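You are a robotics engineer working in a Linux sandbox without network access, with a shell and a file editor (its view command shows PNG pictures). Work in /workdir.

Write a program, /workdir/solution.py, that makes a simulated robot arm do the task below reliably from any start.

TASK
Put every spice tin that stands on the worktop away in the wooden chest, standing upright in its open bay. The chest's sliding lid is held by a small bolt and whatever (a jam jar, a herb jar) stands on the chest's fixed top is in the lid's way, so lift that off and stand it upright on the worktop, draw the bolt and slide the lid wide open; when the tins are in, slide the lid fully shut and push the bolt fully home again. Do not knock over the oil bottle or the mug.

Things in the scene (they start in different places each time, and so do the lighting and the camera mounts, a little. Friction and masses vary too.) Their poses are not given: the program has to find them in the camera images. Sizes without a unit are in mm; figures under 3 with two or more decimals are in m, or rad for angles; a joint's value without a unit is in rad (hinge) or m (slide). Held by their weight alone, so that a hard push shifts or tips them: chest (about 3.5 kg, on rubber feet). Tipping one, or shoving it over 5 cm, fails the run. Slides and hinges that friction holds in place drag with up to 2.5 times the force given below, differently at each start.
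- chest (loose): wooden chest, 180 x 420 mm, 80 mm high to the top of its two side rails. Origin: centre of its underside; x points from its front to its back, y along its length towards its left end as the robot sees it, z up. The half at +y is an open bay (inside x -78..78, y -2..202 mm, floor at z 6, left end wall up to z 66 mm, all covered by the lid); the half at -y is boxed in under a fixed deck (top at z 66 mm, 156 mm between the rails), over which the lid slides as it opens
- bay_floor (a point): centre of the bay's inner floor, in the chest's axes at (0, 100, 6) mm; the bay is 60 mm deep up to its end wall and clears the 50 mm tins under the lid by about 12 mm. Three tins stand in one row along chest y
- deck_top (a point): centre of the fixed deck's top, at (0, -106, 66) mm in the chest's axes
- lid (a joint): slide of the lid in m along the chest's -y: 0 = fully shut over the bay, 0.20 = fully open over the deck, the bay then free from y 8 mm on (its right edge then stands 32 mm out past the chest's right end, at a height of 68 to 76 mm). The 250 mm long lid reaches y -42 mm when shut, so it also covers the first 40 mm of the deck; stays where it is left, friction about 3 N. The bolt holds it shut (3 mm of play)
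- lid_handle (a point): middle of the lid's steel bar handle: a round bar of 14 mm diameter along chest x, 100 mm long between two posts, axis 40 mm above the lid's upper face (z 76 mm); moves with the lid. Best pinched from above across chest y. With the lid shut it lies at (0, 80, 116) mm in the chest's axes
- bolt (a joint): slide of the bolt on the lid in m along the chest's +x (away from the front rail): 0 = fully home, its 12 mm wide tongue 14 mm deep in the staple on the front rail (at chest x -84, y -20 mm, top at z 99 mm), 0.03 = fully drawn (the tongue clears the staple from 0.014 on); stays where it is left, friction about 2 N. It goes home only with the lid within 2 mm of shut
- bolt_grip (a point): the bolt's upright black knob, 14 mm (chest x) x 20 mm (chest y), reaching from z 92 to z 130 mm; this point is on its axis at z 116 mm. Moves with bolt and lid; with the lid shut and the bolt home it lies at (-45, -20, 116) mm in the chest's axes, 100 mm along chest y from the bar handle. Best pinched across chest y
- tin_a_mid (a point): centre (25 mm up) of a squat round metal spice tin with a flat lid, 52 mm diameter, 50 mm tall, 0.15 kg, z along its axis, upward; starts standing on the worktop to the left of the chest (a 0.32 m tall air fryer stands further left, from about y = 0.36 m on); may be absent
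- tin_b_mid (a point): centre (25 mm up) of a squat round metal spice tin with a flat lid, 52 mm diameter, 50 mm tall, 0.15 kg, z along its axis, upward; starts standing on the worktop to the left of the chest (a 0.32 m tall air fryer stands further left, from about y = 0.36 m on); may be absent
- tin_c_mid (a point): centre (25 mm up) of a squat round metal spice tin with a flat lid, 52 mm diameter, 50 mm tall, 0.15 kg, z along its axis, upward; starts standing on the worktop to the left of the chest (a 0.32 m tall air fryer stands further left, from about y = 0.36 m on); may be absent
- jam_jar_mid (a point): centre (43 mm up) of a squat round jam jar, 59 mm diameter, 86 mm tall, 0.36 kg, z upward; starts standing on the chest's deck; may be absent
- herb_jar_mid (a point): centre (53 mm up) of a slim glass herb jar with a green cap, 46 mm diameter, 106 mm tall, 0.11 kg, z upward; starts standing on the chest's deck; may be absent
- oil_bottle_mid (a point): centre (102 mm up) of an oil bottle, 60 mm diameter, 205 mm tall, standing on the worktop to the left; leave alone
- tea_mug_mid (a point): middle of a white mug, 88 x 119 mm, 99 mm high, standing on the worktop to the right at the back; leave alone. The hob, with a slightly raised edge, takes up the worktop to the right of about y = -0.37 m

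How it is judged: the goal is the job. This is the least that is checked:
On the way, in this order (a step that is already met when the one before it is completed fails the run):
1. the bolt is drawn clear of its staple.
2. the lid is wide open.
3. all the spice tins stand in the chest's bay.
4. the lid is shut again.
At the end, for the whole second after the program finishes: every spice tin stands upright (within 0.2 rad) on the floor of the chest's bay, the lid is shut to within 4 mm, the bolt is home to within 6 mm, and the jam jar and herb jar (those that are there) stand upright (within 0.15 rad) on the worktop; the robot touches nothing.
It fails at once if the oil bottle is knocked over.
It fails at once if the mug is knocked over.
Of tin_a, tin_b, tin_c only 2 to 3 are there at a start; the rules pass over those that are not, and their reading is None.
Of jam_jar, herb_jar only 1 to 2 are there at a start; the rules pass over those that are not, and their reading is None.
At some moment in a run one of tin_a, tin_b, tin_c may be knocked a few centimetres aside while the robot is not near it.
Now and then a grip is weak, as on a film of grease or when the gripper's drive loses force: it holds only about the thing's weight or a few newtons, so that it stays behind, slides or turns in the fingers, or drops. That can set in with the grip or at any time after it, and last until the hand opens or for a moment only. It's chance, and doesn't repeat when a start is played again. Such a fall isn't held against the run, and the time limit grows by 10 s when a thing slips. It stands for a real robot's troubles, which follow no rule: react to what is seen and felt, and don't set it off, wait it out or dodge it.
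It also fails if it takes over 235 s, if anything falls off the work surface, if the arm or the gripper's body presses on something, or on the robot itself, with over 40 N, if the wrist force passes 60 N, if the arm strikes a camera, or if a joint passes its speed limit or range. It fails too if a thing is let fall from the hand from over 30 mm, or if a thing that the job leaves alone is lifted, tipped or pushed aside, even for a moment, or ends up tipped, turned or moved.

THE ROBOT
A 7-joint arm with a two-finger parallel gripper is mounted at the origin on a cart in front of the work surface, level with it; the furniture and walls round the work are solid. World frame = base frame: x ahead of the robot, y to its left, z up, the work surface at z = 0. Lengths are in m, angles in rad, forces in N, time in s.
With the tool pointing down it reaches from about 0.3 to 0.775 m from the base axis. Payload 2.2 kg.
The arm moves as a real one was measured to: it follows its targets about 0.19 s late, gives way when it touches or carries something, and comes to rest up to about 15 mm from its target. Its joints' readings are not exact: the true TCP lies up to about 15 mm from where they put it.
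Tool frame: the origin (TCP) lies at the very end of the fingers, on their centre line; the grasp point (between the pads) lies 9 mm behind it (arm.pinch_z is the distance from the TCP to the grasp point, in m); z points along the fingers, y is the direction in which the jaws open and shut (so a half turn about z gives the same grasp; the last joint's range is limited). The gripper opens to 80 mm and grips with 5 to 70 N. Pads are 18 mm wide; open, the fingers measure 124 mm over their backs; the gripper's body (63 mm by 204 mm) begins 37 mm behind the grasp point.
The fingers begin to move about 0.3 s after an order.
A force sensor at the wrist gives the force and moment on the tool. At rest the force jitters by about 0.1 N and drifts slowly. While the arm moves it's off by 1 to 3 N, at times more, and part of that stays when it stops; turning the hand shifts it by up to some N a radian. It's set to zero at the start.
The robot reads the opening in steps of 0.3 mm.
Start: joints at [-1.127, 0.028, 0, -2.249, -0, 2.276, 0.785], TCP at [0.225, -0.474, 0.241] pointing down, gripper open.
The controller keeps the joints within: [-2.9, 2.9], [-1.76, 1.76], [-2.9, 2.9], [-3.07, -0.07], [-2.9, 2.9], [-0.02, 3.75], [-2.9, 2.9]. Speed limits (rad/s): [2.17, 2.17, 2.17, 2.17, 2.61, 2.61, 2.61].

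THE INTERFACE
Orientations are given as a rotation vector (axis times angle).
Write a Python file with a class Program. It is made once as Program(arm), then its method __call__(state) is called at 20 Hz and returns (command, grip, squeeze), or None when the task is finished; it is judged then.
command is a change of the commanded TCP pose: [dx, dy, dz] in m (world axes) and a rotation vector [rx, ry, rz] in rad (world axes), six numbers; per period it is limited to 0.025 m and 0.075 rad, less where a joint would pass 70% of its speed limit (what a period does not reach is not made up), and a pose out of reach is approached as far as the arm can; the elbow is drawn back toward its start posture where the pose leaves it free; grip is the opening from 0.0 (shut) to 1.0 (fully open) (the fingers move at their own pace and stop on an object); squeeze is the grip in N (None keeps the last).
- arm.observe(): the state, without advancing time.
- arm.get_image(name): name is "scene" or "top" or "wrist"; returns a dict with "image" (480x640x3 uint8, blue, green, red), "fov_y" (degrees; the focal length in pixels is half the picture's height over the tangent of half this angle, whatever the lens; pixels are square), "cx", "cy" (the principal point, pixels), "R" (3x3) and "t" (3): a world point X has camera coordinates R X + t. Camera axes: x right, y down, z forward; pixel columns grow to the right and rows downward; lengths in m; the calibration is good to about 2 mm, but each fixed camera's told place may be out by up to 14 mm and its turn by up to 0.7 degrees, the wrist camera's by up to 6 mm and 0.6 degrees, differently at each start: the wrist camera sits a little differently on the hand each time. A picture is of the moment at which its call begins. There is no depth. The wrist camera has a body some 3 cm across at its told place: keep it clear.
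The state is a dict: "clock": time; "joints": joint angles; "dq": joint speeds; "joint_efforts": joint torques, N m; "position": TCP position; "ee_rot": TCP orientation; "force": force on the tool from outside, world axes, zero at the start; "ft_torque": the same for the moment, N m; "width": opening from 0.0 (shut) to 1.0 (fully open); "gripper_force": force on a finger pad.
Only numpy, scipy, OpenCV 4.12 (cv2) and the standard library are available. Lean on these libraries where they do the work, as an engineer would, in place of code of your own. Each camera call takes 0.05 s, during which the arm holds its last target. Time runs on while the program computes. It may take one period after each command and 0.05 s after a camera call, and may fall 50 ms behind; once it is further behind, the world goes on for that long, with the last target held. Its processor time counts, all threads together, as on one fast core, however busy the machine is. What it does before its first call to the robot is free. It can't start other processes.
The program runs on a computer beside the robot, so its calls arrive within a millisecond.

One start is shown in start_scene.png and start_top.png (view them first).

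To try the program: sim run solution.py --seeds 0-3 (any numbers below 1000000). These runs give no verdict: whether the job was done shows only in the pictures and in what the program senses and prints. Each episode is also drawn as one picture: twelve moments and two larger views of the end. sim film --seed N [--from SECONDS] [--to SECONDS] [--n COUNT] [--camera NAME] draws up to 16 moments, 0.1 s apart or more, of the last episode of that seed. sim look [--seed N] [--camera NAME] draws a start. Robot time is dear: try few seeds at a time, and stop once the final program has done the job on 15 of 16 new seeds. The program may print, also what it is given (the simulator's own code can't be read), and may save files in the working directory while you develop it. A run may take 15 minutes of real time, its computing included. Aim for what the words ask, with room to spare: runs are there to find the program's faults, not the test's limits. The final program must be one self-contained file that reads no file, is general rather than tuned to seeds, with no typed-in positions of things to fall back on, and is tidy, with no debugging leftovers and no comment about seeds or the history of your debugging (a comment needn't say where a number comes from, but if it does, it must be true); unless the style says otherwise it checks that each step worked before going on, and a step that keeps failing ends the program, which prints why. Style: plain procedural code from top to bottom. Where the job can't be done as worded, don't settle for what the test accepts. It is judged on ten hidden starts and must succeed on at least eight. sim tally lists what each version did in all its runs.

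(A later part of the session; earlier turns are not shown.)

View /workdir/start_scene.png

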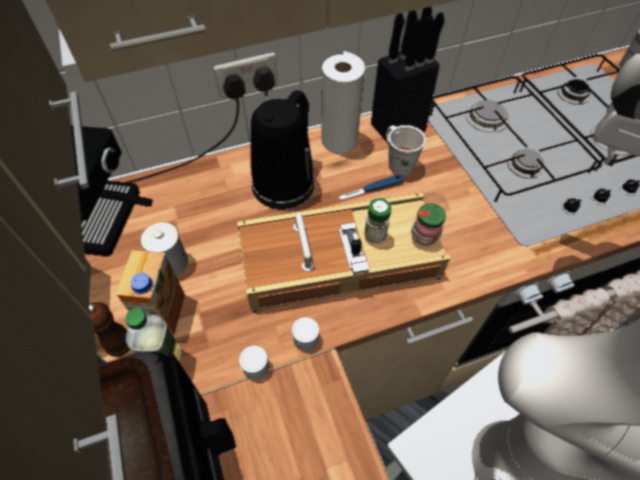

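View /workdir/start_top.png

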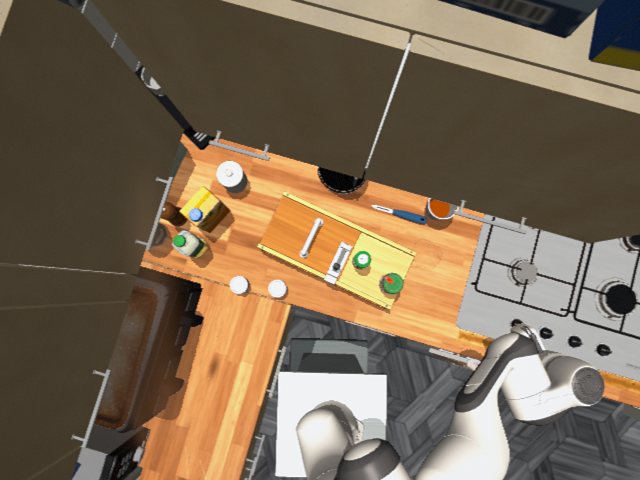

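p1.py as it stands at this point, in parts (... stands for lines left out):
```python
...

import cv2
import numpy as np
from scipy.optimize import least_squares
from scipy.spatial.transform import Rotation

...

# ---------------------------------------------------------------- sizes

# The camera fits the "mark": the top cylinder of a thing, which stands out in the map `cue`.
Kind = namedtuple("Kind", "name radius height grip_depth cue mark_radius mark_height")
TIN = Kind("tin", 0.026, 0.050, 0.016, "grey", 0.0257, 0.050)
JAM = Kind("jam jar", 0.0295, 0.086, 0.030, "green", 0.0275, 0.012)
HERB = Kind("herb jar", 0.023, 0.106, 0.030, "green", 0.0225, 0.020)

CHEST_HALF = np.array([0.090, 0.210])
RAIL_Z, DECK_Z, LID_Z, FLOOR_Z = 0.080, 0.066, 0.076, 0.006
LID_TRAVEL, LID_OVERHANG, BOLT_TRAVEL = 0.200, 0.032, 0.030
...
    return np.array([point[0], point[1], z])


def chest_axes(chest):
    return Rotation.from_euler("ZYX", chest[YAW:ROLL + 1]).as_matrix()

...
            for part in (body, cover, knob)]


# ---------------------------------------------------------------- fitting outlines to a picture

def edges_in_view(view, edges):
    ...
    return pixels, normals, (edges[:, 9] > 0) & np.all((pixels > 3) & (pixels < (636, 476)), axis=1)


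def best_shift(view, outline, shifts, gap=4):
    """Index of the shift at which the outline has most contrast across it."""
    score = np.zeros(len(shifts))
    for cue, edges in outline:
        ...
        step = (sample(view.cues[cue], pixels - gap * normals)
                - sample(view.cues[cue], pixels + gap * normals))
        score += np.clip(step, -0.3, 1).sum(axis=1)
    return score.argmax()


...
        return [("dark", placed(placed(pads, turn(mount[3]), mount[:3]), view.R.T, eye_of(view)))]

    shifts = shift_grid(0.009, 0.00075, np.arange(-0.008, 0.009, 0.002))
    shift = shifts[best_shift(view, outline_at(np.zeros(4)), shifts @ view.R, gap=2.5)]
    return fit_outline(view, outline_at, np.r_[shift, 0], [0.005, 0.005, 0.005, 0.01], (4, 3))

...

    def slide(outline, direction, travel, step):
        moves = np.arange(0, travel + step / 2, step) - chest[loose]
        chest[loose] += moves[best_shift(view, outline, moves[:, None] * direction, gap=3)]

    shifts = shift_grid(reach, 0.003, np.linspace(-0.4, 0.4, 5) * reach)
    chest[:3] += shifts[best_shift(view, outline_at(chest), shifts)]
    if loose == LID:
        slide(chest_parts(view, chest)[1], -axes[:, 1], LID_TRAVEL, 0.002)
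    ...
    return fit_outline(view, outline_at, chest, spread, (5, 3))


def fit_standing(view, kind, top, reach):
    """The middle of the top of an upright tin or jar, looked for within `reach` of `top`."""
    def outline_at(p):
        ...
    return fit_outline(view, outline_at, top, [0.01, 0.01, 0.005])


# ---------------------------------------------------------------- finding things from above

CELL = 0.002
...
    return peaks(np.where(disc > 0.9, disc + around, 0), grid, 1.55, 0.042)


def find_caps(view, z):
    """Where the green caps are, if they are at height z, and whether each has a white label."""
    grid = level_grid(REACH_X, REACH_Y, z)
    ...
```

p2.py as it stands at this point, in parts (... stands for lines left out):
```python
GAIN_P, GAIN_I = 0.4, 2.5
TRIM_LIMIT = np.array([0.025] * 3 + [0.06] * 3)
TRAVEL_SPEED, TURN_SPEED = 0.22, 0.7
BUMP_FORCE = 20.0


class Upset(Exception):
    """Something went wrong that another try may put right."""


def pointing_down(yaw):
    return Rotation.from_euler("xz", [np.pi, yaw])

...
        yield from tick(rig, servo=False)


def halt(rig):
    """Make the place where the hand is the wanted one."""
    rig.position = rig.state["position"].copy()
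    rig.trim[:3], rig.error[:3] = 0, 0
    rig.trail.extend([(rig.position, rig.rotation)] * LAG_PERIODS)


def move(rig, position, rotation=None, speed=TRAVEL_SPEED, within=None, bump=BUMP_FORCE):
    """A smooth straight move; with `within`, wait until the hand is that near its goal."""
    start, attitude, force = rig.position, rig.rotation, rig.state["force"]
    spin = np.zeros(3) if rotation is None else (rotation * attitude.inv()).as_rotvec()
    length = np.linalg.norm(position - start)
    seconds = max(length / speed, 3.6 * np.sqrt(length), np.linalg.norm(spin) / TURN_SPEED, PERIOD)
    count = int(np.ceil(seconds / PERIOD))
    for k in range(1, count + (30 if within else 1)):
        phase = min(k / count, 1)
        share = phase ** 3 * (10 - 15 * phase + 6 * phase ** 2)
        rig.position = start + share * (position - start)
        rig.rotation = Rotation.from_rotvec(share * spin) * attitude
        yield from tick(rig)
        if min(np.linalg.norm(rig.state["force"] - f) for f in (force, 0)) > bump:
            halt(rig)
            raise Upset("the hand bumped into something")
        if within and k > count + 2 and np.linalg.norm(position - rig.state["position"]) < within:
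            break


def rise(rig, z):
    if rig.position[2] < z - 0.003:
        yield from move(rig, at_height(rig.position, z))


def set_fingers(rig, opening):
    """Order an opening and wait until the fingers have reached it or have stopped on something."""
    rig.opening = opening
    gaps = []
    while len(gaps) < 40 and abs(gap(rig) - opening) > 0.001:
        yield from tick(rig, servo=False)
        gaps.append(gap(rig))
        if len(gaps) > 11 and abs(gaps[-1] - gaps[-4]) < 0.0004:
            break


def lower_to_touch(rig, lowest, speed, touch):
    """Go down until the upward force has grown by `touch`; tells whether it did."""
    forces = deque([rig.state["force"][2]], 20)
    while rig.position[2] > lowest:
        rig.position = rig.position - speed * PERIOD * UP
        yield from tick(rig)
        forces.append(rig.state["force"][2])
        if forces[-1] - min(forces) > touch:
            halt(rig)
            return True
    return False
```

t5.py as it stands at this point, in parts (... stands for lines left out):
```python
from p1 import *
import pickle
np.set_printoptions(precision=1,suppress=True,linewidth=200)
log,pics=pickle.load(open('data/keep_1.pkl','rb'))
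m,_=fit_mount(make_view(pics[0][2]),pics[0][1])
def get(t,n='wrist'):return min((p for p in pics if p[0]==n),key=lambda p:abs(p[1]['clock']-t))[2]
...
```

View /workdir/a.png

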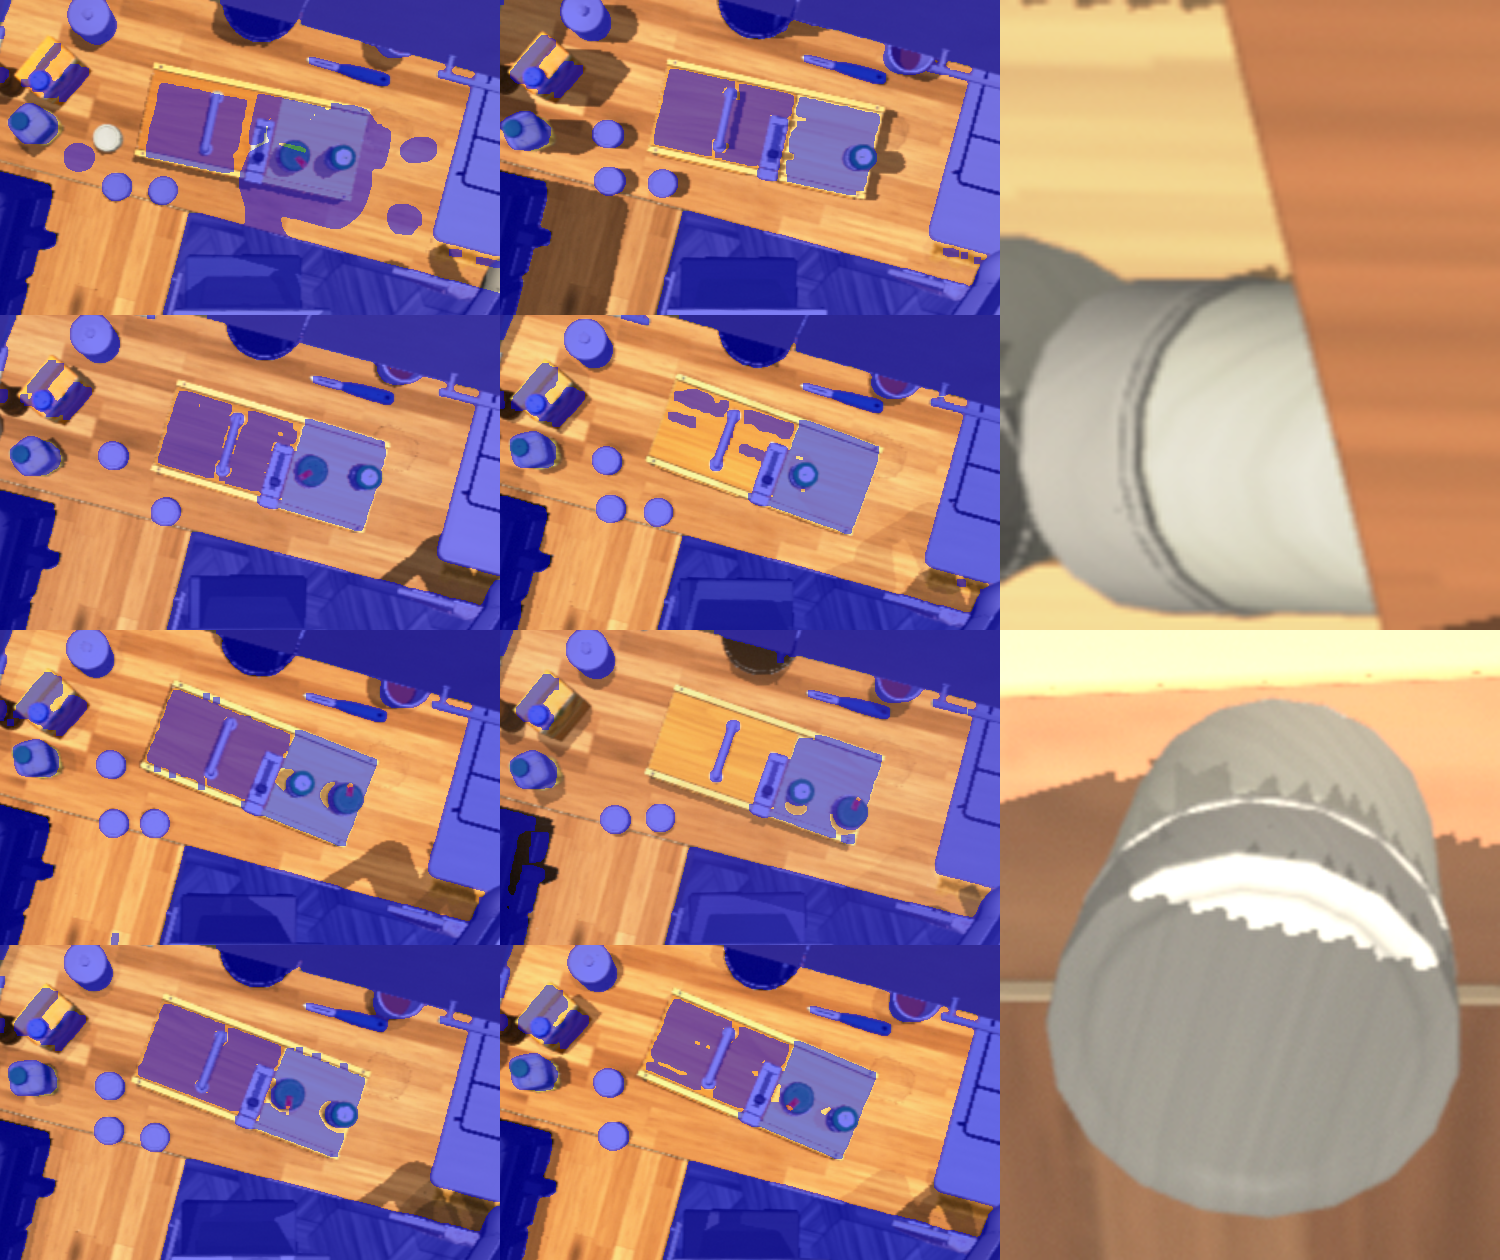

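```bash
cd /workdir; python3 - <<'E'
from ed import rep
def between(f,a,b,new):
    s=open(f).read();i=s.index(a);j=s.index(b,i) if b else len(s);open(f,'w').write(s[:i]+new+s[j:])
between('p1.py','# The camera fits the "mark"','CHEST_HALF =','''# A thing's "mark" is the cylinder at its top that stands out best: a jar's cap, or a whole tin.
Kind = namedtuple("Kind", "name radius height grip_depth mark_radius mark_height mark_cue body_cue")
TIN = Kind("tin", 0.026, 0.050, 0.016, 0.0255, 0.050, "grey", None)
JAM = Kind("jam jar", 0.0295, 0.086, 0.030, 0.0275, 0.012, "green", "orange")
HERB = Kind("herb jar", 0.023, 0.106, 0.030, 0.0225, 0.020, "green", "grey")
Thing = namedtuple("Thing", "kind middle axis")

''')
between('p1.py','def fit_standing','# ---------------------------------------------------------------- finding things','''def fit_thing(view, guesses, reach):
    """The best fit within `reach` of any of the guesses at a thing, and how well it matches."""
    shifts = shift_grid(reach, max(reach / 15, 0.002), (-0.008, 0, 0.008)[len(guesses) > 1:])
    shifts = shifts[np.hypot(shifts[:, 0], shifts[:, 1]) <= reach]
    scores = np.array([contrast(view, thing_outline(view, guess), shifts) for guess in guesses])
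    which, where = np.unravel_index(scores.argmax(), scores.shape)
    kind, middle, axis = guesses[which]

    def thing_at(params):
        return Thing(kind, params[:3], turn(params[3]) @ axis)

    params, match = fit_outline(view, lambda params: thing_outline(view, thing_at(params)),
                                np.r_[middle + shifts[where], 0], [0.01, 0.01, 0.005, 0.2])
    return thing_at(params), match


def fit_fallen(view, standing, reach):
    """Fit a thing lying on its side with its mark where the standing one was thought to be."""
    kind = standing.kind
    mark = standing.middle + (kind.radius - kind.height / 2) * UP
    axes = [turn(heading)[:, 0] for heading in np.arange(0, 2 * np.pi, np.pi / 10.5)]
    guesses = [Thing(kind, mark - axis * (kind.height - kind.mark_height) / 2, axis)
               for axis in axes]
    thing, match = fit_thing(view, guesses, reach)
    if kind is TIN:
        thing = max(thing, thing._replace(axis=-thing.axis), key=lambda t: seam_strength(view, t))
    return thing, match


def seam_strength(view, tin):
    """How clearly the seam of a tin's lid shows near the end that its axis points to."""
    side = unit(np.cross(tin.axis, eye_of(view) - tin.middle))
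    angle = np.linspace(-0.7, 0.7, 15)[:, None]
    arc = TIN.mark_radius * (np.cos(angle) * np.cross(side, tin.axis) + np.sin(angle) * side)
    along = np.arange(0.003, 0.019, 0.0005)[:, None, None] * tin.axis
    shade = sample(view.cues["dark"], project(view, tin.middle + along + arc))
    return np.median(abs(shade[:-6] + shade[6:] - 2 * shade[3:-3]).max(axis=0))


''')
rep('p1.py','''def best_shift(view, outline, shifts, gap=4):
    """Index of the shift at which the outline has most contrast across it."""''','''def contrast(view, outline, shifts, gap=4):
    """The contrast across the outline at each of the shifts."""''','return score.argmax()','return score',
'best_shift(view, outline_at(np.zeros(4)), shifts @ view.R, gap=2.5)','contrast(view, outline_at(np.zeros(4)), shifts @ view.R, gap=2.5).argmax()',
'best_shift(view, outline, moves[:, None] * direction, gap=3)','contrast(view, outline, moves[:, None] * direction, gap=3).argmax()',
'best_shift(view, outline_at(chest), shifts)','contrast(view, outline_at(chest), shifts).argmax()',
'''    shifts = shift_grid(reach, max(reach / 15, 0.002), (-0.008, 0, 0.008)[len(guesses) > 1:])
''','''    shifts = shift_grid(reach, max(reach / 15, 0.002), (-0.008, 0, 0.008))
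''',
'''# ---------------------------------------------------------------- fitting outlines''','''def thing_outline(view, thing):
    kind, middle, axis = thing
    eye, top = eye_of(view), middle + axis * kind.height / 2
    neck, sides = top - axis * kind.mark_height, int(kind.mark_height * 200)
    outline = [(kind.mark_cue, cylinder_edges(eye, neck, top, kind.mark_radius, 48, sides))]
    if kind.body_cue and not upright(thing):
        base = top - axis * kind.height
        outline.append((kind.body_cue, cylinder_edges(eye, base, neck, kind.mark_radius, 0, 16)))
    return outline


# ---------------------------------------------------------------- fitting outlines''',
'''def chest_axes(chest):''','''def apart(points, point):
    return np.linalg.norm(points[..., :2] - point[:2], axis=-1)


def box_distance(points, middle, half):
    """Level distance from a box, negative inside it."""
    beyond = abs(points[..., :2] - middle) - half
    return np.linalg.norm(np.maximum(beyond, 0), axis=-1) + np.minimum(beyond.max(axis=-1), 0)


def upright(thing):
    return thing.axis[2] > 0.5


def chest_axes(chest):''',
'''def find_caps(view, z):''','''def find_clutter(view, z):
    """A map, drawn at height z, of what has not the worktop's colour, and one of what is black."""
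    pixels = project(view, level_grid(REACH_X, REACH_Y, z))
    wood = sample(view.wood, pixels) > 0.5
    saturation, pale, value = (sample(picture, pixels)
                               for picture in (view.saturation, view.cues["pale"], view.value))
    black = value < 0.27 * np.median(value[wood])
    other = (black | ~wood | (abs(saturation - np.median(saturation[wood])) > 0.11)
             | (abs(pale - np.median(pale[wood])) > 1))
    return [cv2.morphologyEx(cv2.medianBlur(mask.astype(np.uint8), 5), cv2.MORPH_OPEN,
                             np.ones((7, 7))) > 0 for mask in (other, black)]


def find_caps(view, z):''','''from scipy.optimize import''','''from scipy.ndimage import distance_transform_edt, map_coordinates
from scipy.optimize import''')
between('p2.py','def pointing_down','def gap(','''# The jaws always open level; the hand leans by `tilt` towards the side that its camera is on.
Pose = namedtuple("Pose", "position yaw tilt")


def attitude(pose):
    return Rotation.from_euler("xyz", [np.pi, pose.tilt, pose.yaw])


def shifted(pose, shift):
    return pose._replace(position=pose.position + shift)


def raised_to(pose, z):
    return pose._replace(position=at_height(pose.position, z))


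def link_frames(joints):
    frames = [np.eye(4)]
    for (length, offset, twist), angle in zip(LINKS, [*joints, -np.pi / 4]):
        c, s, ct, st = np.cos(angle), np.sin(angle), np.cos(twist), np.sin(twist)
        frames.append(frames[-1] @ [[c, -s, 0, length], [s * ct, c * ct, -st, -offset * st],
                                    [s * st, c * st, ct, offset * ct], [0, 0, 0, 1]])
    return frames


def wrist_place(pose):
    """Where the wrist is in this pose with the elbow up; None if a joint comes near its limit."""
    wanted = np.c_[attitude(pose).as_matrix(), pose.position]
    bearing = np.arctan2(pose.position[1], pose.position[0])
    fit = least_squares(lambda q: (link_frames(np.insert(q, 2, 0))[-1][:3] - wanted).ravel(),
                        [bearing, 0.3, -2.4, 0, 2.7, np.pi / 4 + bearing - pose.yaw],
                        method="lm", xtol=1e-4, max_nfev=120)
    joints = np.insert(fit.x, 2, 0)
    if fit.cost > 1e-6 or np.any((joints < JOINT_LOW + 0.1) | (joints > JOINT_HIGH - 0.1)):
        return None
    return link_frames(joints)[5][:3, 3]


def make_rig(arm):
    """All that the steps share: the last state, the wanted pose and what is known of the scene."""
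    state = arm.observe()
    _, tilt, yaw = Rotation.from_rotvec(state["ee_rot"]).as_euler("xyz")
    pose = Pose(state["position"], yaw, tilt)
    return SimpleNamespace(arm=arm, state=state, pose=pose, sent=(pose.position, attitude(pose)),
                           trail=deque([pose], LAG_PERIODS), trim=np.zeros(6), error=np.zeros(6),
                           opening=OPENING, load=None)


def tick(rig, servo=True):
    """One period towards the wanted pose.  The servo trims away the joints' friction and sag."""
    if servo:
        due = rig.trail[0]
        rig.error = np.r_[due.position - rig.state["position"],
                          (attitude(due) * Rotation.from_rotvec(-rig.state["ee_rot"])).as_rotvec()]
        # Along a fast motion the error is mostly lag, which must not be trimmed.
        velocity = (rig.pose.position - due.position) / (LAG_PERIODS * PERIOD)
        lag = velocity * (velocity @ rig.error[:3]) / (velocity @ velocity + 0.04 ** 2)
        rig.trim += GAIN_I * PERIOD * (rig.error - np.r_[lag, 0, 0, 0])
        rig.trim = np.clip(rig.trim, -TRIM_LIMIT, TRIM_LIMIT)
    rig.trail.append(rig.pose)
    lead = rig.trim + GAIN_P * rig.error
    shift = rig.pose.position + lead[:3] - rig.sent[0]
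    spin = (Rotation.from_rotvec(lead[3:]) * attitude(rig.pose) * rig.sent[1].inv()).as_rotvec()
    shift /= max(1, np.linalg.norm(shift) / 0.024)
    spin /= max(1, np.linalg.norm(spin) / 0.072)
    rig.sent = rig.sent[0] + shift, Rotation.from_rotvec(spin) * rig.sent[1]
    yield np.r_[shift, spin], rig.opening / OPENING, SQUEEZE
    if rig.load and gap(rig) < 1.4 * rig.load.kind.radius:
        name, rig.load = rig.load.kind.name, None
        raise Upset(f"the {name} slipped out of the fingers")


''')
rep('p2.py','BUMP_FORCE = 20.0\n','''BUMP_FORCE, SQUEEZE = 20.0, 40.0
# Modified Denavit-Hartenberg table of the arm, down to the TCP: length, offset, twist.
LINKS = [(0, 0.333, 0), (0, 0, -np.pi / 2), (0, 0.316, np.pi / 2), (0.0825, 0, np.pi / 2),
         (-0.0825, 0.384, -np.pi / 2), (0, 0, np.pi / 2), (0.088, 0, np.pi / 2), (0, 0.2192, 0)]
JOINT_LOW = np.array([-2.9, -1.76, -2.9, -3.07, -2.9, -0.02, -2.9])
JOINT_HIGH = np.array([2.9, 1.76, 2.9, -0.07, 2.9, 3.75, 2.9])
''')
between('p2.py','def halt',None,'''def halt(rig):
    """Make the place where the hand is the wanted one."""
    rig.pose = rig.pose._replace(position=rig.state["position"])
    rig.trim[:3], rig.error[:3] = 0, 0
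    rig.trail.extend([rig.pose] * LAG_PERIODS)


def move(rig, goal, speed=TRAVEL_SPEED, within=None, bump=BUMP_FORCE):
    """A smooth straight move; with `within`, wait until the hand is that near its goal."""
    start, force = rig.pose, rig.state["force"]
    length = np.linalg.norm(goal.position - start.position)
    angle = np.hypot(goal.yaw - start.yaw, 1.8 * (goal.tilt - start.tilt))
    count = int(max(length / speed, 3.6 * np.sqrt(length), angle / TURN_SPEED) / PERIOD) + 1
    for k in range(1, count + (30 if within else 1)):
        phase = min(k / count, 1)
        share = phase ** 3 * (10 - 15 * phase + 6 * phase ** 2)
        rig.pose = Pose(*(a + share * (b - a) for a, b in zip(start, goal)))
        yield from tick(rig)
        if min(np.linalg.norm(rig.state["force"] - f) for f in (force, 0)) > bump:
            raise Upset("the hand bumped into something")
        if k > count + 2 and np.linalg.norm(goal.position - rig.state["position"]) < within:
            break


def rise(rig, z):
    if rig.pose.position[2] < z - 0.003:
        yield from move(rig, raised_to(rig.pose, z))


def go_above(rig, pose, z):
    yield from rise(rig, z - 0.02)
    yield from move(rig, raised_to(pose, z), within=0.006)


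def set_fingers(rig, opening):
    """Order an opening and wait until the fingers have reached it or have stopped on something."""
    rig.opening = opening
    gaps = []
    while len(gaps) < 40 and abs(gap(rig) - opening) > 0.001:
        yield from tick(rig, servo=False)
        gaps.append(gap(rig))
        if len(gaps) > 11 and abs(gaps[-1] - gaps[-4]) < 0.0004:
            break


def lower_to_touch(rig, lowest, speed=0.018, touch=4.0):
    """Go down until the upward force has grown by `touch`; tells whether it did."""
    least = np.inf
    while rig.pose.position[2] > lowest:
        least = min(least, rig.state["force"][2])
        rig.pose = shifted(rig.pose, -speed * PERIOD * UP)
        yield from tick(rig)
        if rig.state["force"][2] - least > touch:
            halt(rig)
            return True
    return False
''')
rep('p3.py','rig.position = rig.position + (speed * direction + give) * PERIOD','rig.pose = shifted(rig.pose, (speed * direction + give) * PERIOD)')
between('p3.py','# ---------------------------------------------------------------- looking',None,'''# ---------------------------------------------------------------- looking

def wrist_view(rig):
    yield from pause(rig, 0.1)
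    return remounted(make_view(rig.arm.get_image("wrist")), rig.mount)


def aligned(rig, view):
    """A view of the top camera, shifted to agree with the wrist camera about the chest."""
    return remounted(view, np.r_[view.R @ (rig.chest_from_top - rig.chest)[:3], 0])


def top_view(rig, clear_y):
    """Look with the top camera, once the arm is out of the way above this chest y."""
    aside = from_chest(rig.chest, (-0.03, clear_y, 0))
    if apart(rig.pose.position, aside) > 0.05:
        yaw = np.clip(rig.pose.yaw, across_chest(rig, aside).yaw, rig.chest[YAW])
        yield from go_above(rig, Pose(aside, yaw, 0.0), max(rig.pose.position[2], HOVER_Z))
    return aligned(rig, make_view(rig.arm.get_image("top")))


def look_at_chest(rig, loose=None, reach=0.012):
    for widen in (1, 2, 3):
        view = yield from wrist_view(rig)
        chest, match = fit_chest(view, rig.chest, min(reach * widen, 0.048), loose)
        print("  chest", round(rig.state["clock"],1), chest * 1e3, round(match, 2))#DBG
        if match > 0.35:
            chest[[PITCH, ROLL]] = 0
            rig.chest = chest
            return
    raise Failure("the wrist camera cannot make out the chest")


def examine(rig, guess, reach=0.03):
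    """Measure a thing that should be standing below the hand, but may have fallen over."""
    view = yield from wrist_view(rig)
    fits = [fit_thing(view, [guess], reach)]
    if fits[0][1] < 0.8:
        fits.append(fit_fallen(view, guess, reach + 0.01))
    thing, match = max(fits, key=lambda fit: fit[1])
    print("  ", thing.kind.name, round(rig.state["clock"],1), (thing.middle - guess.middle) * 1e3, to_chest(rig.chest, thing.middle) * 1e3, thing.axis, [round(float(f[1]), 2) for f in fits])#DBG
    if match < 0.45:
        raise Upset(f"the {guess.kind.name} is not to be seen where it should be")
    return thing


# ---------------------------------------------------------------- finding room

HOVER_Z, JAR_HOVER_Z, TIN_HOVER_Z = 0.175, 0.225, 0.14
HOB_Y = -0.37
BAY_MIDDLE, BAY_HALF = np.array([0.0, 0.105]), np.array([0.078, 0.097])
SLOTS_Y = np.array([0.166, 0.106, 0.046])
BAY_OPENING = 0.066
MOST_TWIST = 1.98


def on_chest(rig, point):
    return box_distance(to_chest(rig.chest, point), 0, CHEST_HALF) < 0


def in_bay(rig, point):
    inside = box_distance(to_chest(rig.chest, point), BAY_MIDDLE, BAY_HALF) < -0.012
    return inside and rig.chest[LID] > LID_TRAVEL / 2


def standing_at(rig, kind, point):
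    """A thing upright on whichever surface there is at this point."""
    local = to_chest(rig.chest, point)
    surface = 0.0
    if in_bay(rig, point):
        surface = FLOOR_Z
    elif on_chest(rig, point):
        surface = LID_Z if local[1] > -0.042 - rig.chest[LID] else DECK_Z
    return Thing(kind, from_chest(rig.chest, at_height(local, surface + kind.height / 2)), UP)


def across_chest(rig, point):
    """The jaws opening from the chest's front to its back, as nearly as the last joint allows."""
    least = np.arctan2(point[1], point[0]) - MOST_TWIST
    return Pose(point, max(rig.chest[YAW] - np.pi / 2, least), 0.0)


def map_worktop(rig, view, tins):
    """Note where the worktop is, and the distance from the tall things at its left and back."""
    grid = level_grid(REACH_X, REACH_Y, 0.0)
    at_tins = np.any([apart(grid, tin.middle) < TIN.radius + 0.018 for tin in tins], axis=0)
    wood = cv2.medianBlur((sample(view.wood, project(view, grid)) > 0.5).astype(np.uint8), 3) > 0
    rig.worktop = wood | at_tins
    tall = (find_clutter(view, 0.04)[0] | find_clutter(view, 0.12)[1]) & ~at_tins
    tall &= (grid[..., 1] > 0.29) | (to_chest(rig.chest, grid)[..., 0] > 0.17)
    rig.from_tall = (distance_transform_edt(~tall) - distance_transform_edt(tall)) * CELL


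def worktop_room(rig, things):
    """Points of the worktop, in world and chest axes, and the free distance around each."""
    grid = level_grid(REACH_X, REACH_Y, rig.chest[2] - RAIL_Z)
    local = to_chest(rig.chest, grid)
    room = [distance_transform_edt(rig.worktop) * CELL, apart(grid, np.zeros(2)) - 0.31,
            box_distance(local, (0, -LID_OVERHANG / 2), CHEST_HALF + (0, LID_OVERHANG / 2))]
    room += [apart(grid, thing.middle) - thing.kind.radius for thing in things]
    return grid, local, np.min(room, axis=0)


def room_around(rig, points, things):
    """The distance of each point from the nearest solid thing."""
    local, lid = to_chest(rig.chest, points), rig.chest[LID]
    walls = box_distance(local, 0, CHEST_HALF)
    if lid > LID_TRAVEL / 2:
        walls = np.maximum(walls, -box_distance(local, BAY_MIDDLE, BAY_HALF))
    cells = [(points[..., 0] - REACH_X[0]) / CELL, (points[..., 1] - REACH_Y[0]) / CELL]
    solids = [(walls, RAIL_Z),
              (box_distance(local, (-0.084, -0.020), (0.008, 0.016)), 0.099),  # staple
              (box_distance(local, (0, HANDLE[1] - lid), (0.058, 0.008)), 0.123),
              (box_distance(local, (-0.015, KNOB[1] - lid), (0.060, 0.016)), 0.130),
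              (map_coordinates(rig.from_tall, cells, order=1, mode="nearest"), 0.32)]
    solids += [(apart(points, middle) - kind.radius,
                to_chest(rig.chest, middle)[2] + kind.height / 2) for kind, middle, _ in things]
    z = local[..., 2]
    return np.min([z] + [np.maximum(beside, z - top) for beside, top in solids], axis=0)


def hand_points(opening):
    """Points on the fingers, the hand's body, the wrist and its camera, in the tool's axes."""
    tips, backs = opening / 2 + np.array([0, 0.015]), opening / 2 + np.array([0.022])
    parts = [level_grid((-0.009, 0.009), np.r_[tips, -tips], 0),
             level_grid((-0.011, 0.011), np.r_[backs, -backs], -0.03)]
    parts += [level_grid((-0.032, 0, 0.032), np.linspace(-0.102, 0.102, 18), z)
              for z in (-0.046, -0.11)]
    parts += [level_grid((0.06, 0.1), (-0.01, 0.03), z) for z in (-0.072, -0.112)]
    parts += [np.array([turn(angle) @ (0.05, 0, z) for angle in np.arange(0, 2 * np.pi, 0.5)])
              for z in (-0.13, -0.2, -0.28)]
    return np.vstack([part.reshape(-1, 3) for part in parts])


def best_pose(rig, options, things, ample=0.018, opening=OPENING):
    """Of (pose, cost) options, the reachable one with most room less cost: (merit, room, pose)."""
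    hand = hand_points(opening)
    points = np.array([attitude(pose).apply(hand) + pose.position for pose, _ in options])
    room = room_around(rig, points, things).min(axis=1)
    merit = np.minimum(room, ample) - [cost for _, cost in options]
    for k in np.argsort(-merit)[:150]:
        wrist = wrist_place(options[k][0])
        if wrist is not None and room_around(rig, wrist[None], things)[0] > 0.09:
            return merit[k], room[k], options[k][0]
    return -np.inf, -np.inf, None


def yaws_at(rig, point, step):
    """The yaws that the last joint allows, each with a small cost for turning to it."""
    usual = across_chest(rig, point).yaw
    return [(usual + twist, 0.002 * twist) for twist in np.arange(0, 3.6, step)]


def plan_grasp(rig, thing, others):
    """The best grasp across the thing's axis.  The hand leans only if room is short, or to pick
    up a fallen thing in such a way that leaning the other way stands it up."""
    kind, middle, axis = thing
    if upright(thing):
        pinch = middle + (kind.height / 2 - kind.grip_depth + rig.arm.pinch_z) * UP
        tilts = (0, 0.3, -0.3, 0.55, -0.55) if kind is TIN else (0,)
        choices = [(yaw, tilt, cost + 0.02 * abs(tilt) ** 0.5)
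                   for yaw, cost in yaws_at(rig, middle, 0.08) for tilt in tilts]
    else:
        pinch = middle + (0.012 * UP if in_bay(rig, middle) else 0.006 * axis)
        choices = [(np.arctan2(axis[1], axis[0]) + half_turns * np.pi, lean * (-1) ** half_turns,
                    0.006 * (0.8 - lean) + 0.004 * (half_turns % 2))
                   for half_turns in (-1, 0, 1, 2) for lean in (0, 0.3, 0.55, 0.8)]
    poses = [(Pose(pinch, yaw, tilt), cost) for yaw, tilt, cost in choices]
    return best_pose(rig, [(shifted(pose, attitude(pose).apply(rig.arm.pinch_z * UP)), cost)
                           for pose, cost in poses], others)


def pose_to_put(load, spot, yaw, tilt):
    """The pose with this yaw and tilt in which the thing held just touches the spot."""
    pose = Pose(spot, yaw, tilt)
    middle, axis = attitude(pose).apply([load.middle, load.axis])
    height = abs(axis[2]) * load.kind.height / 2 + np.hypot(*axis[:2]) * load.kind.radius
    return shifted(pose, height * UP - middle)


def plan_jar_place(rig, load, others):
    """Beside the deck, clear of the lid; as far back as the mug and the other jar leave room."""
    grid, local, room = worktop_room(rig, others)
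    usable = (local[..., 0] < 0.02) & (local[..., 1] < -CHEST_HALF[1]) & (grid[..., 1] > HOB_Y)
    for other in others:
        if not on_chest(rig, other.middle):
            usable &= apart(grid, other.middle) > 0.13
    merit = np.where(usable & (room > load.kind.radius + 0.008), room + 0.5 * local[..., 0], -1)
    spots = peaks(merit, grid, -1, 1.0)
    if not spots:
        return plan_open_place(rig, load, others)
    return pose_to_put(load, spots[0], across_chest(rig, spots[0]).yaw, 0.0)


def plan_bay_place(rig, load, others):
    """The next free place in the row, or one off the row if a dropped tin is in the way."""
    options = []
    for local in level_grid(np.arange(-4, 5) * 0.011, np.linspace(0.046, 0.166, 9), FLOOR_Z):
        for point, spot in zip(local, from_chest(rig.chest, local)):
            if all(apart(other.middle, spot) > 2 * TIN.radius + 0.003 for other in others):
                off_row = np.hypot(point[0], abs(point[1] - SLOTS_Y).min())
                options += [(pose_to_put(load, spot, yaw, 0.0),
                             0.3 * cost + 0.05 * off_row - 0.003 * point[1])
                            for yaw, cost in yaws_at(rig, spot, 0.3)]
    _, room, pose = best_pose(rig, options, others, 0.003, BAY_OPENING)
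    if room < 0:
        raise Failure("there is no room left in the bay")
    return pose


def plan_open_place(rig, load, others):
    """A roomy place on the worktop nearby, where the thing held is stood up if that can be done."""
    grid, local, room = worktop_room(rig, others)
    usable = (room > load.kind.radius + 0.012) & (local[..., 0] < 0.03) & (grid[..., 1] < 0.28)
    merit = np.minimum(room, 0.08) - 0.1 * apart(grid, load.grasp.position)
    spots = peaks(np.where(usable, merit, -1), grid, -1, 0.04)[:3]
    # Let go short of upright by less than it takes to topple, a thing settles on its base.
    tilt = np.arctan2(-load.axis[0], -load.axis[2])
    slack = 0.55 * np.arctan2(2 * load.kind.radius, load.kind.height)
    if abs(tilt - load.grasp.tilt) < 1:
        tilts = [(load.grasp.tilt, 0)]
    else:
        tilts = [(tilt - np.sign(tilt) * share * slack, 0.004 * share) for share in (0, 0.5, 1)]
        tilts = [option for option in tilts if abs(option[0]) < 1.15] + [(load.grasp.tilt, 0.02)]
    options = [(pose_to_put(load, spot, yaw, tilt), turning + leaning + 0.002 * rank)
               for rank, spot in enumerate(spots) for tilt, leaning in tilts
               for yaw, turning in yaws_at(rig, spot, 0.25)]
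    _, room, pose = best_pose(rig, options, others) if options else (0, -1, None)
    if room < 0:
        raise Failure(f"there is no room for the {load.kind.name} on the worktop")
    return pose


# ---------------------------------------------------------------- handling tins and jars

# A thing in the hand: its middle and axis in the tool's axes, and the pose it is picked up in.
Load = namedtuple("Load", "kind middle axis grasp")


def as_held(thing, grasp):
    to_tool = attitude(grasp).inv()
    return Load(thing.kind, *to_tool.apply([thing.middle - grasp.position, thing.axis]), grasp)


def transfer(rig, thing, others, plan_place):
    """Pick up a thing that has been examined and put it down; gives where it should now stand."""
    _, room, grasp = plan_grasp(rig, thing, others)
    if room < -0.003:
        raise Failure(f"there is no room for the hand around the {thing.kind.name}")
    if grasp.tilt or not upright(thing):
        plan_place = plan_open_place
    load = as_held(thing, grasp)
    place = plan_place(rig, load, others)
    print("   plan", round(room * 1e3), round(grasp.yaw, 2), grasp.tilt, "->", to_chest(rig.chest, place.position) * 1e3, round(place.yaw, 2), round(place.tilt, 2))#DBG
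    yield from grip(rig, thing, grasp)
    yield from carry(rig, place)
    yield from let_go(rig, BAY_OPENING if in_bay(rig, place.position) else OPENING)
    return standing_at(rig, thing.kind, place.position + attitude(place).apply(load.middle))


def grip(rig, thing, grasp):
    """Come down on a thing, with a last look from close by, and close the fingers on it."""
    if np.hypot(grasp.yaw - rig.pose.yaw, grasp.tilt - rig.pose.tilt) > 0.2:
        yield from go_above(rig, grasp, rig.pose.position[2])
    yield from move(rig, shifted(grasp, (thing.kind.grip_depth + 0.02 if upright(thing) else 0.06)
                                 * UP), within=0.003, bump=10)
    seen, match = fit_thing((yield from wrist_view(rig)), [thing], 0.01)
    if match < 0.4:
        raise Upset(f"the {thing.kind.name} has moved")
    grasp = shifted(grasp, seen.middle - thing.middle)
    yield from move(rig, grasp, speed=0.04, within=0.0015, bump=10)
    yield from set_fingers(rig, 0.0)
    print("   grip", round(rig.state["clock"],1), (seen.middle - thing.middle) * 1e3, round(match, 2), (rig.state["position"] - grasp.position) * 1e3, round(gap(rig) * 1e3,1), round(rig.state["gripper_force"]))#DBG
    if abs(gap(rig) - 2 * thing.kind.radius) > 0.008:
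        raise Upset(f"the fingers missed the {thing.kind.name}")
    rig.load = as_held(seen, grasp)


def carry(rig, place):
    """Carry what is held low over the rails and lower it until it is felt to stand."""
    kind = rig.load.kind
    if apart(place.position, rig.pose.position) > 0.01 or place.tilt != rig.pose.tilt:
        hanging = kind.height - kind.grip_depth
        z = max(rig.chest[2] + 0.02 + hanging, rig.pose.position[2] + 0.015)
        yield from move(rig, raised_to(rig.pose, z), speed=0.07)
        yield from move(rig, raised_to(place, z), speed=0.12, within=0.003)
    if rig.pose.position[2] > place.position[2] + 0.01:
        yield from move(rig, shifted(place, 0.01 * UP), speed=0.06, bump=10)
    if not (yield from lower_to_touch(rig, place.position[2] - 0.025)):
        raise Upset(f"the {kind.name} met no surface")
    print("   down", round(rig.state["clock"],1), (rig.state["position"] - place.position) * 1e3, round(gap(rig) * 1e3,1))#DBG


def let_go(rig, opening):
    rig.load = None
    yield from set_fingers(rig, opening)
    yield from move(rig, shifted(rig.pose, 0.03 * UP), speed=0.04)
    yield from rise(rig, HOVER_Z)


def back_off(rig, upset):
    """After a mishap: put back whatever is still held, and withdraw upwards."""
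    print(f"At {rig.state['clock']:.0f} s {upset}; trying again.")
    halt(rig)
    try:
        if rig.load:
            yield from carry(rig, rig.load.grasp)
    except Upset:
        halt(rig)
        if rig.load:
            rig.load = None
            yield from lower_to_touch(rig, 0.01)
    yield from let_go(rig, min(gap(rig) + 0.014, OPENING))


def jars_on_deck(rig, view):
    """The jars, the outer one first, so that the way off the deck is clear for each."""
    caps = find_caps(view, rig.chest[2] - RAIL_Z + DECK_Z + (JAM.height + HERB.height) / 2)
    jars = [standing_at(rig, HERB if labelled else JAM, cap)
            for cap, labelled in caps if on_chest(rig, cap)]
    return sorted(jars, key=lambda jar: to_chest(rig.chest, jar.middle)[1])


def find_jar_again(rig, kind, others):
    """After a mishap: the green cap nearest to it that is not another jar's."""
    lost_at = rig.pose.position
    yield from rise(rig, JAR_HOVER_Z)
    view = yield from top_view(rig, 0.17)
    caps = [cap for cap, _ in find_caps(view, DECK_Z + kind.height) if on_chest(rig, cap)]
    caps += [cap for cap, _ in find_caps(view, 0.06) if all(apart(cap, c) > 0.03 for c in caps)]
    caps = [cap for cap in caps if apart(cap, lost_at) < 0.3
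            and all(apart(cap, other.middle) > 0.03 for other in others)]
    if not caps:
        raise Failure(f"the {kind.name} is lost from sight")
    return standing_at(rig, kind, min(caps, key=lambda cap: apart(cap, lost_at)))


def tins_in(rig, view):
    """The tins in a view from the top, leaving out the bolt, the hand and the far clutter."""
    tops = [top for top in find_tins(view) if top[1] < 0.385 and np.hypot(*top[:2]) < 0.7]
    return [standing_at(rig, TIN, top) for top in tops if to_chest(rig.chest, top)[1] > 0]


# ---------------------------------------------------------------- the steps of the job

TRIES = 5


def get_bearings(rig):
    """Calibrate the wrist camera, find the chest, and map the worktop; gives the jars and tins."""
    rig.mount, match = fit_mount(make_view(rig.arm.get_image("wrist")), rig.state)
    if match < 0.5:
        raise Failure("the wrist camera cannot make out the finger pads")
    view = make_view(rig.arm.get_image("top"))
    rig.chest = rig.chest_from_top = find_chest(view)
    deck = from_chest(rig.chest, (-0.015, -0.13, DECK_Z))
    yield from go_above(rig, across_chest(rig, deck), JAR_HOVER_Z + 0.02)
    yield from look_at_chest(rig, reach=0.036)
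    view = aligned(rig, view)
    jars, tins = jars_on_deck(rig, view), tins_in(rig, view)
    if not (1 <= len(jars) <= 2 and 2 <= len(tins) <= 3):
        raise Failure(f"{len(jars)} jars and {len(tins)} tins are seen, which cannot be right")
    map_worktop(rig, view, tins)
    return jars, tins


def move_jar(rig, jar, others):
    """Stand a jar on the worktop, clear of the lid; gives it as it is seen there."""
    for _ in range(TRIES):
        try:
            rig.opening = OPENING
            yield from go_above(rig, across_chest(rig, jar.middle),
                                JAR_HOVER_Z if on_chest(rig, jar.middle) else rig.pose.position[2])
            jar = yield from examine(rig, jar)
            from_lid = box_distance(to_chest(rig.chest, jar.middle), 0,
                                    (0.078, CHEST_HALF[1] + LID_OVERHANG)) - jar.kind.radius
            if upright(jar) and from_lid > 0.005:
                return jar
            jar = yield from transfer(rig, jar, others, plan_jar_place)
        except Upset as upset:
            yield from back_off(rig, upset)
            jar = yield from find_jar_again(rig, jar.kind, others)
    raise Failure(f"the {jar.kind.name} could not be stood on the worktop")


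def work_slide(rig, joint, goal, tolerance):
    """Move the lid or the bolt to one end of its travel and see that it is there."""
    name, point, size, axis, most_drag = {LID: ("lid", HANDLE, 0.014, (0, -1, 0), 7.5),
                                          BOLT: ("bolt", KNOB, 0.020, (1, 0, 0), 5.0)}[joint]

    def grasp():
        slid = np.array([rig.chest[BOLT] if joint == BOLT else 0, -rig.chest[LID], 0])
        return Pose(from_chest(rig.chest, point + slid) - rig.arm.pinch_z * UP, rig.chest[YAW], 0.0)

    rig.opening = opening = size + 0.03
    yield from go_above(rig, grasp(), HOVER_Z)
    yield from look_at_chest(rig, joint)
    for _ in range(TRIES):
        try:
            axes, way = chest_axes(rig.chest), goal - rig.chest[joint]
            yield from move(rig, shifted(grasp(), 0.036 * UP))
            yield from move(rig, grasp(), speed=0.04, within=0.0015, bump=10)
            rest = rig.state["force"]
            yield from set_fingers(rig, 0.0)
            if abs(gap(rig) - size) > 0.005:
                raise Upset(f"the fingers missed the {name}")
            rig.pose = rig.pose._replace(position=rig.state["position"])
            p0 = rig.pose.position#DBG
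            # The bolt finds its staple only while the lid is kept against its stop.
            lean = axes[:, 1] * (3.0 if joint == BOLT else 0.0)
            yield from push_to_stop(rig, np.sign(way) * axes @ axis, abs(way), most_drag, rest, lean)
            print("  ", name, round(way * 1e3,1), (rig.state["position"] - p0) @ axes * 1e3, (rig.state["force"] - rest) @ axes)#DBG
            rig.chest[joint] = goal
        except Upset as upset:
            yield from back_off(rig, upset)
        yield from set_fingers(rig, opening)
        yield from move(rig, raised_to(rig.pose, HOVER_Z), within=0.006)
        yield from look_at_chest(rig, joint)
        short = abs(rig.chest[joint] - goal)
        if short < tolerance:
            return
        print(f"At {rig.state['clock']:.0f} s the {name} is {short * 1000:.0f} mm short.")
    raise Failure(f"the {name} will not go all the way")


def stow_tins(rig, count):
    """Put the tins in the bay, roomiest first, until all have been seen standing in it."""
    stowed = []
    for attempt in range(2 * count + TRIES):
        tins = tins_in(rig, (yield from top_view(rig, -0.13)))
        print("  tins", round(rig.state["clock"],1), [to_chest(rig.chest, t.middle)[:2] * 1e3 for t in tins])#DBG
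        loose = [tin for tin in tins if all(apart(tin.middle, s.middle) > 0.025 for s in stowed)]
        if not loose:
            raise Failure("a tin is lost from sight")
        rig.opening = OPENING
        if attempt == 0:
            middle = from_chest(rig.chest, (*BAY_MIDDLE, 0))
            yield from go_above(rig, across_chest(rig, middle), HOVER_Z)
            yield from look_at_chest(rig)
        try:
            yield from stow_next(rig, loose, stowed)
        except Upset as upset:
            yield from back_off(rig, upset)
            stowed.clear()
        if len(stowed) == count:
            return
    raise Failure("the tins could not all be put in the bay")


def stow_next(rig, loose, stowed):
    """Check any unchecked tins in the bay, move one tin, and add those that stand well to `stowed`."""
    def besides(tin):
        return [other for other in loose + stowed if apart(other.middle, tin.middle) > 0.025]

    def check(tin):
        yield from go_above(rig, across_chest(rig, tin.middle), HOVER_Z)
        yield from look_at_chest(rig)
        seen = yield from examine(rig, tin, 0.015)
        if upright(seen):
            stowed.append(seen)
        return seen

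    for tin in loose:
        if in_bay(rig, tin.middle):
            tin = yield from check(tin)
            if not upright(tin):
                yield from transfer(rig, tin, besides(tin), plan_open_place)
                return
    plans = [(*plan_grasp(rig, tin, besides(tin)), tin)
             for tin in loose if not in_bay(rig, tin.middle)]
    if plans:
        _, _, grasp, tin = max(plans, key=lambda plan: plan[0])
        if grasp is None:
            raise Failure("a tin is out of reach")
        others = besides(tin)
        yield from go_above(rig, grasp, max(TIN_HOVER_Z, grasp.position[2] + 0.08))
        tin = yield from examine(rig, tin)
        tin = yield from transfer(rig, tin, others, plan_bay_place)
        if in_bay(rig, tin.middle):
            yield from check(tin)


def do_job(rig):
    jars, tins = yield from get_bearings(rig)
    for k, jar in enumerate(jars):
        jars[k] = yield from move_jar(rig, jar, jars[:k] + jars[k + 1:])
    yield from work_slide(rig, BOLT, BOLT_TRAVEL, 0.008)
    yield from work_slide(rig, LID, LID_TRAVEL, 0.004)
    yield from stow_tins(rig, len(tins))
    yield from work_slide(rig, LID, 0.0, 0.002)
    yield from work_slide(rig, BOLT, 0.0, 0.003)
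    print(f"The tins are in the chest, which is shut and bolted ({rig.state['clock']:.0f} s).")
''')
E
sh mk.sh; cat > t6.py <<'E'
from solution import *
import pickle,time
np.set_printoptions(precision=3,suppress=True,linewidth=200)
log,pics=pickle.load(open('data/keep_1.pkl','rb'))
for l in log[::600]:
    s=l[0];F=link_frames(s['joints'])[-1];print(F[:3,3]-s['position'],(Rotation.from_matrix(F[:3,:3])*Rotation.from_rotvec(-s['ee_rot'])).as_rotvec())
q=np.array([l[0]['joints'] for l in log]);print(q.min(0),q.max(0))
m,_=fit_mount(make_view(pics[0][2]),pics[0][1])
def get(t,n='wrist'):return min((p for p in pics if p[0]==n),key=lambda p:abs(p[1]['clock']-t))[2]
v=make_view(get(0,'top'))
rig=SimpleNamespace(chest=np.array([511,-4,84,-202,0,0,200,30])/1e3,chest_from_top=find_chest(v),arm=SimpleNamespace(pinch_z=.0088))
v=aligned(rig,v);map_worktop(rig,v,tins_in(rig,v))
for t in(0,50.5,69.7,87):
    tins=tins_in(rig,aligned(rig,make_view(get(t,'top'))))
    for tin in tins:
        if in_bay(rig,tin.middle):continue
        o=[x for x in tins if x is not tin];t0=time.time();me,r,g=plan_grasp(rig,tin,o);t1=time.time();l=as_held(tin,g)
        p=(plan_open_place if g.tilt else plan_bay_place)(rig,l,o);print(t,tin.middle,round(r,3),np.array(g[1:]),to_chest(rig.chest,p.position),np.array(p[1:]),round(t1-t0,2),round(time.time()-t1,2))
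for kind,loc in((TIN,(0,.08,.032)),(TIN,(-.14,.19,.026)),(TIN,(-.06,.27,.026)),(HERB,(-.05,-.3,.023)),(JAM,(-.05,-.3,.029))):
    for h in np.arange(-3,3.2,.8):
        th=Thing(kind,from_chest(rig.chest,loc),turn(h)[:,0]);t0=time.time();me,r,g=plan_grasp(rig,th,[]);p=plan_open_place(rig,as_held(th,g),[])
        print(kind.name,loc,round(h,1),round(r,3),np.array(g[1:]),p.position,np.array(p[1:]),round(time.time()-t0,2))
E
OMP_NUM_THREADS=1 python3 t6.py
```

```text
[-0. -0. -0.] [-0.  0.  0.]
[-0. -0.  0.] [-0.  0.  0.]
[ 0. -0.  0.] [-0. -0.  0.]
[ 0. -0. -0.] [0. 0. 0.]
[ 0. -0.  0.] [-0. -0.  0.]
[-1.127 -0.215 -0.278 -2.662 -0.077  2.276  0.716] [ 0.598  0.561  0.416 -2.101  0.094  2.911  2.84 ]
0 [0.398 0.168 0.029] 0.01 [-0.381  0.   ] [0.    0.166 0.04 ] [-1.696  0.   ] 0.03 0.11
0 [0.408 0.258 0.029] 0.019 [-0.776  0.   ] [0.    0.166 0.04 ] [-1.696  0.   ] 0.02 0.1
0 [0.5   0.276 0.029] 0.012 [-1.476  0.   ] [0.    0.166 0.04 ] [-1.696  0.   ] 0.03 0.11
50.5 [0.398 0.168 0.029] 0.01 [-0.381  0.   ] [0.    0.166 0.04 ] [-1.696  0.   ] 0.03 0.1
50.5 [0.408 0.258 0.029] 0.019 [-1.336  0.   ] [0.    0.166 0.04 ] [-1.696  0.   ] 0.03 0.11
50.5 [0.464 0.33  0.029] 0.005 [-1.362  0.3  ] [-0.261  0.237  0.034] [-1.239  0.3  ] 0.03 0.15
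69.7 [0.398 0.168 0.029] 0.022 [-0.221  0.   ] [0.    0.106 0.04 ] [-1.773  0.   ] 0.03 0.07
69.7 [0.464 0.33  0.029] 0.005 [-1.362  0.3  ] [-0.196  0.25   0.034] [-1.336  0.3  ] 0.03 0.17
87 [0.464 0.33  0.029] 0.005 [-1.362  0.3  ] [-0.196  0.25   0.034] [-1.336  0.3  ] 0.03 0.18
tin (0, 0.08, 0.032) -3.0 0.001 [3.283 0.   ] [0.378 0.194 0.033] [-0.506  0.   ] 0.22
tin (0, 0.08, 0.032) -2.2 0.001 [0.942 0.   ] [0.378 0.194 0.033] [-0.506  0.   ] 0.16
tin (0, 0.08, 0.032) -1.4 0.001 [-1.4  0. ] [0.378 0.194 0.033] [-0.506  0.   ] 0.21
tin (0, 0.08, 0.032) -0.6 0.001 [-0.6  0. ] [0.378 0.194 0.033] [-0.506  0.   ] 0.21
tin (0, 0.08, 0.032) 0.2 0.001 [0.2 0. ] [0.378 0.194 0.033] [-0.506  0.   ] 0.21
tin (0, 0.08, 0.032) 1.0 -0.002 [1.   0.55] [0.578 0.272 0.035] [ 1.217 -0.578] 0.3
tin (0, 0.08, 0.032) 1.8 0.001 [1.8 0. ] [0.378 0.194 0.033] [-0.506  0.   ] 0.21
tin (0, 0.08, 0.032) 2.6 0.001 [2.6 0. ] [0.378 0.194 0.033] [-0.506  0.   ] 0.21
tin (-0.14, 0.19, 0.026) -3.0 0.003 [3.283 0.3  ] [0.354 0.246 0.037] [ 1.117 -0.828] 0.29
tin (-0.14, 0.19, 0.026) -2.2 -0.003 [-2.2   0.55] [0.353 0.245 0.034] [ 1.117 -0.799] 0.3
tin (-0.14, 0.19, 0.026) -1.4 -0.004 [-1.4  0.8] [0.387 0.214 0.035] [ 0.031 -0.328] 0.25
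tin (-0.14, 0.19, 0.026) -0.6 0.003 [-0.6  0. ] [0.352 0.248 0.039] [ 1.367 -1.128] 0.24
tin (-0.14, 0.19, 0.026) 0.2 -0.006 [0.2 0.8] [0.387 0.214 0.035] [ 0.031 -0.328] 0.24
tin (-0.14, 0.19, 0.026) 1.0 -0.005 [1.   0.55] [0.355 0.249 0.034] [ 1.122 -0.799] 0.34
tin (-0.14, 0.19, 0.026) 1.8 -0.002 [1.8 0. ] [0.399 0.258 0.021] [-1.394  0.   ] 0.24
tin (-0.14, 0.19, 0.026) 2.6 0.014 [2.6  0.55] [0.355 0.249 0.034] [ 1.122 -0.799] 0.33
tin (-0.06, 0.27, 0.026) -3.0 -0.005 [3.283 0.55 ] [0.408 0.285 0.036] [ 1.866 -0.578] 0.19
tin (-0.06, 0.27, 0.026) -2.2 -0.005 [-2.2  0.8] [0.408 0.284 0.032] [ 1.866 -0.549] 0.2
tin (-0.06, 0.27, 0.026) -1.4 0.008 [-1.4  0. ] [0.411 0.272 0.021] [-1.384  0.   ] 0.18
tin (-0.06, 0.27, 0.026) -0.6 -0.003 [-0.6   0.55] [0.408 0.285 0.036] [ 1.866 -0.578] 0.18
tin (-0.06, 0.27, 0.026) 0.2 -0.008 [0.2 0. ] [0.411 0.272 0.021] [-1.384  0.   ] 0.17
tin (-0.06, 0.27, 0.026) 1.0 -0.002 [1. 0.] [0.411 0.272 0.021] [-1.384  0.   ] 0.17
tin (-0.06, 0.27, 0.026) 1.8 0.003 [-1.342 -0.   ] [0.409 0.284 0.021] [-1.384 -0.   ] 0.17
tin (-0.06, 0.27, 0.026) 2.6 -0.008 [2.6 0. ] [0.411 0.272 0.021] [-1.384  0.   ] 0.18
herb jar (-0.05, -0.3, 0.023) -3.0 0.004 [ 0.142 -0.8  ] [ 0.411 -0.306  0.057] [-1.773  0.771] 0.19
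herb jar (-0.05, -0.3, 0.023) -2.2 0.014 [-2.2  0. ] [ 0.393 -0.314  0.018] [-1.773  0.   ] 0.17
herb jar (-0.05, -0.3, 0.023) -1.4 0.011 [-1.4   0.55] [ 0.417 -0.309  0.058] [ 0.477 -1.021] 0.19
herb jar (-0.05, -0.3, 0.023) -0.6 -0.012 [-0.6   0.55] [ 0.417 -0.309  0.058] [ 0.477 -1.021] 0.19
herb jar (-0.05, -0.3, 0.023) 0.2 -0.019 [0.2 0. ] [ 0.409 -0.318  0.018] [-1.773  0.   ] 0.17
herb jar (-0.05, -0.3, 0.023) 1.0 0.013 [-2.142 -0.   ] [ 0.411 -0.306  0.018] [-1.773 -0.   ] 0.17
herb jar (-0.05, -0.3, 0.023) 1.8 -0.017 [1.8 0.8] [ 0.415 -0.309  0.057] [ 0.477 -0.771] 0.19
herb jar (-0.05, -0.3, 0.023) 2.6 -0.019 [2.6 0. ] [ 0.393 -0.314  0.018] [-1.773  0.   ] 0.18
jam jar (-0.05, -0.3, 0.029) -3.0 0.001 [-3.   0.8] [ 0.415 -0.309  0.047] [ 0.477 -0.771] 0.17
jam jar (-0.05, -0.3, 0.029) -2.2 0.017 [-2.2   0.55] [ 0.417 -0.309  0.048] [ 0.477 -1.021] 0.17
jam jar (-0.05, -0.3, 0.029) -1.4 0.017 [-1.4   0.55] [ 0.417 -0.309  0.048] [ 0.477 -1.021] 0.17
jam jar (-0.05, -0.3, 0.029) -0.6 -0.012 [-0.6   0.55] [ 0.417 -0.309  0.048] [ 0.477 -1.021] 0.17
jam jar (-0.05, -0.3, 0.029) 0.2 -0.014 [0.2 0. ] [ 0.409 -0.318  0.025] [-1.773  0.   ] 0.16
jam jar (-0.05, -0.3, 0.029) 1.0 0.013 [-2.142 -0.   ] [ 0.411 -0.306  0.025] [-1.773 -0.   ] 0.16
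jam jar (-0.05, -0.3, 0.029) 1.8 -0.017 [1.8 0.8] [ 0.415 -0.309  0.047] [ 0.477 -0.771] 0.17
jam jar (-0.05, -0.3, 0.029) 2.6 -0.014 [2.6 0. ] [ 0.393 -0.314  0.025] [-1.773  0.   ] 0.15
```

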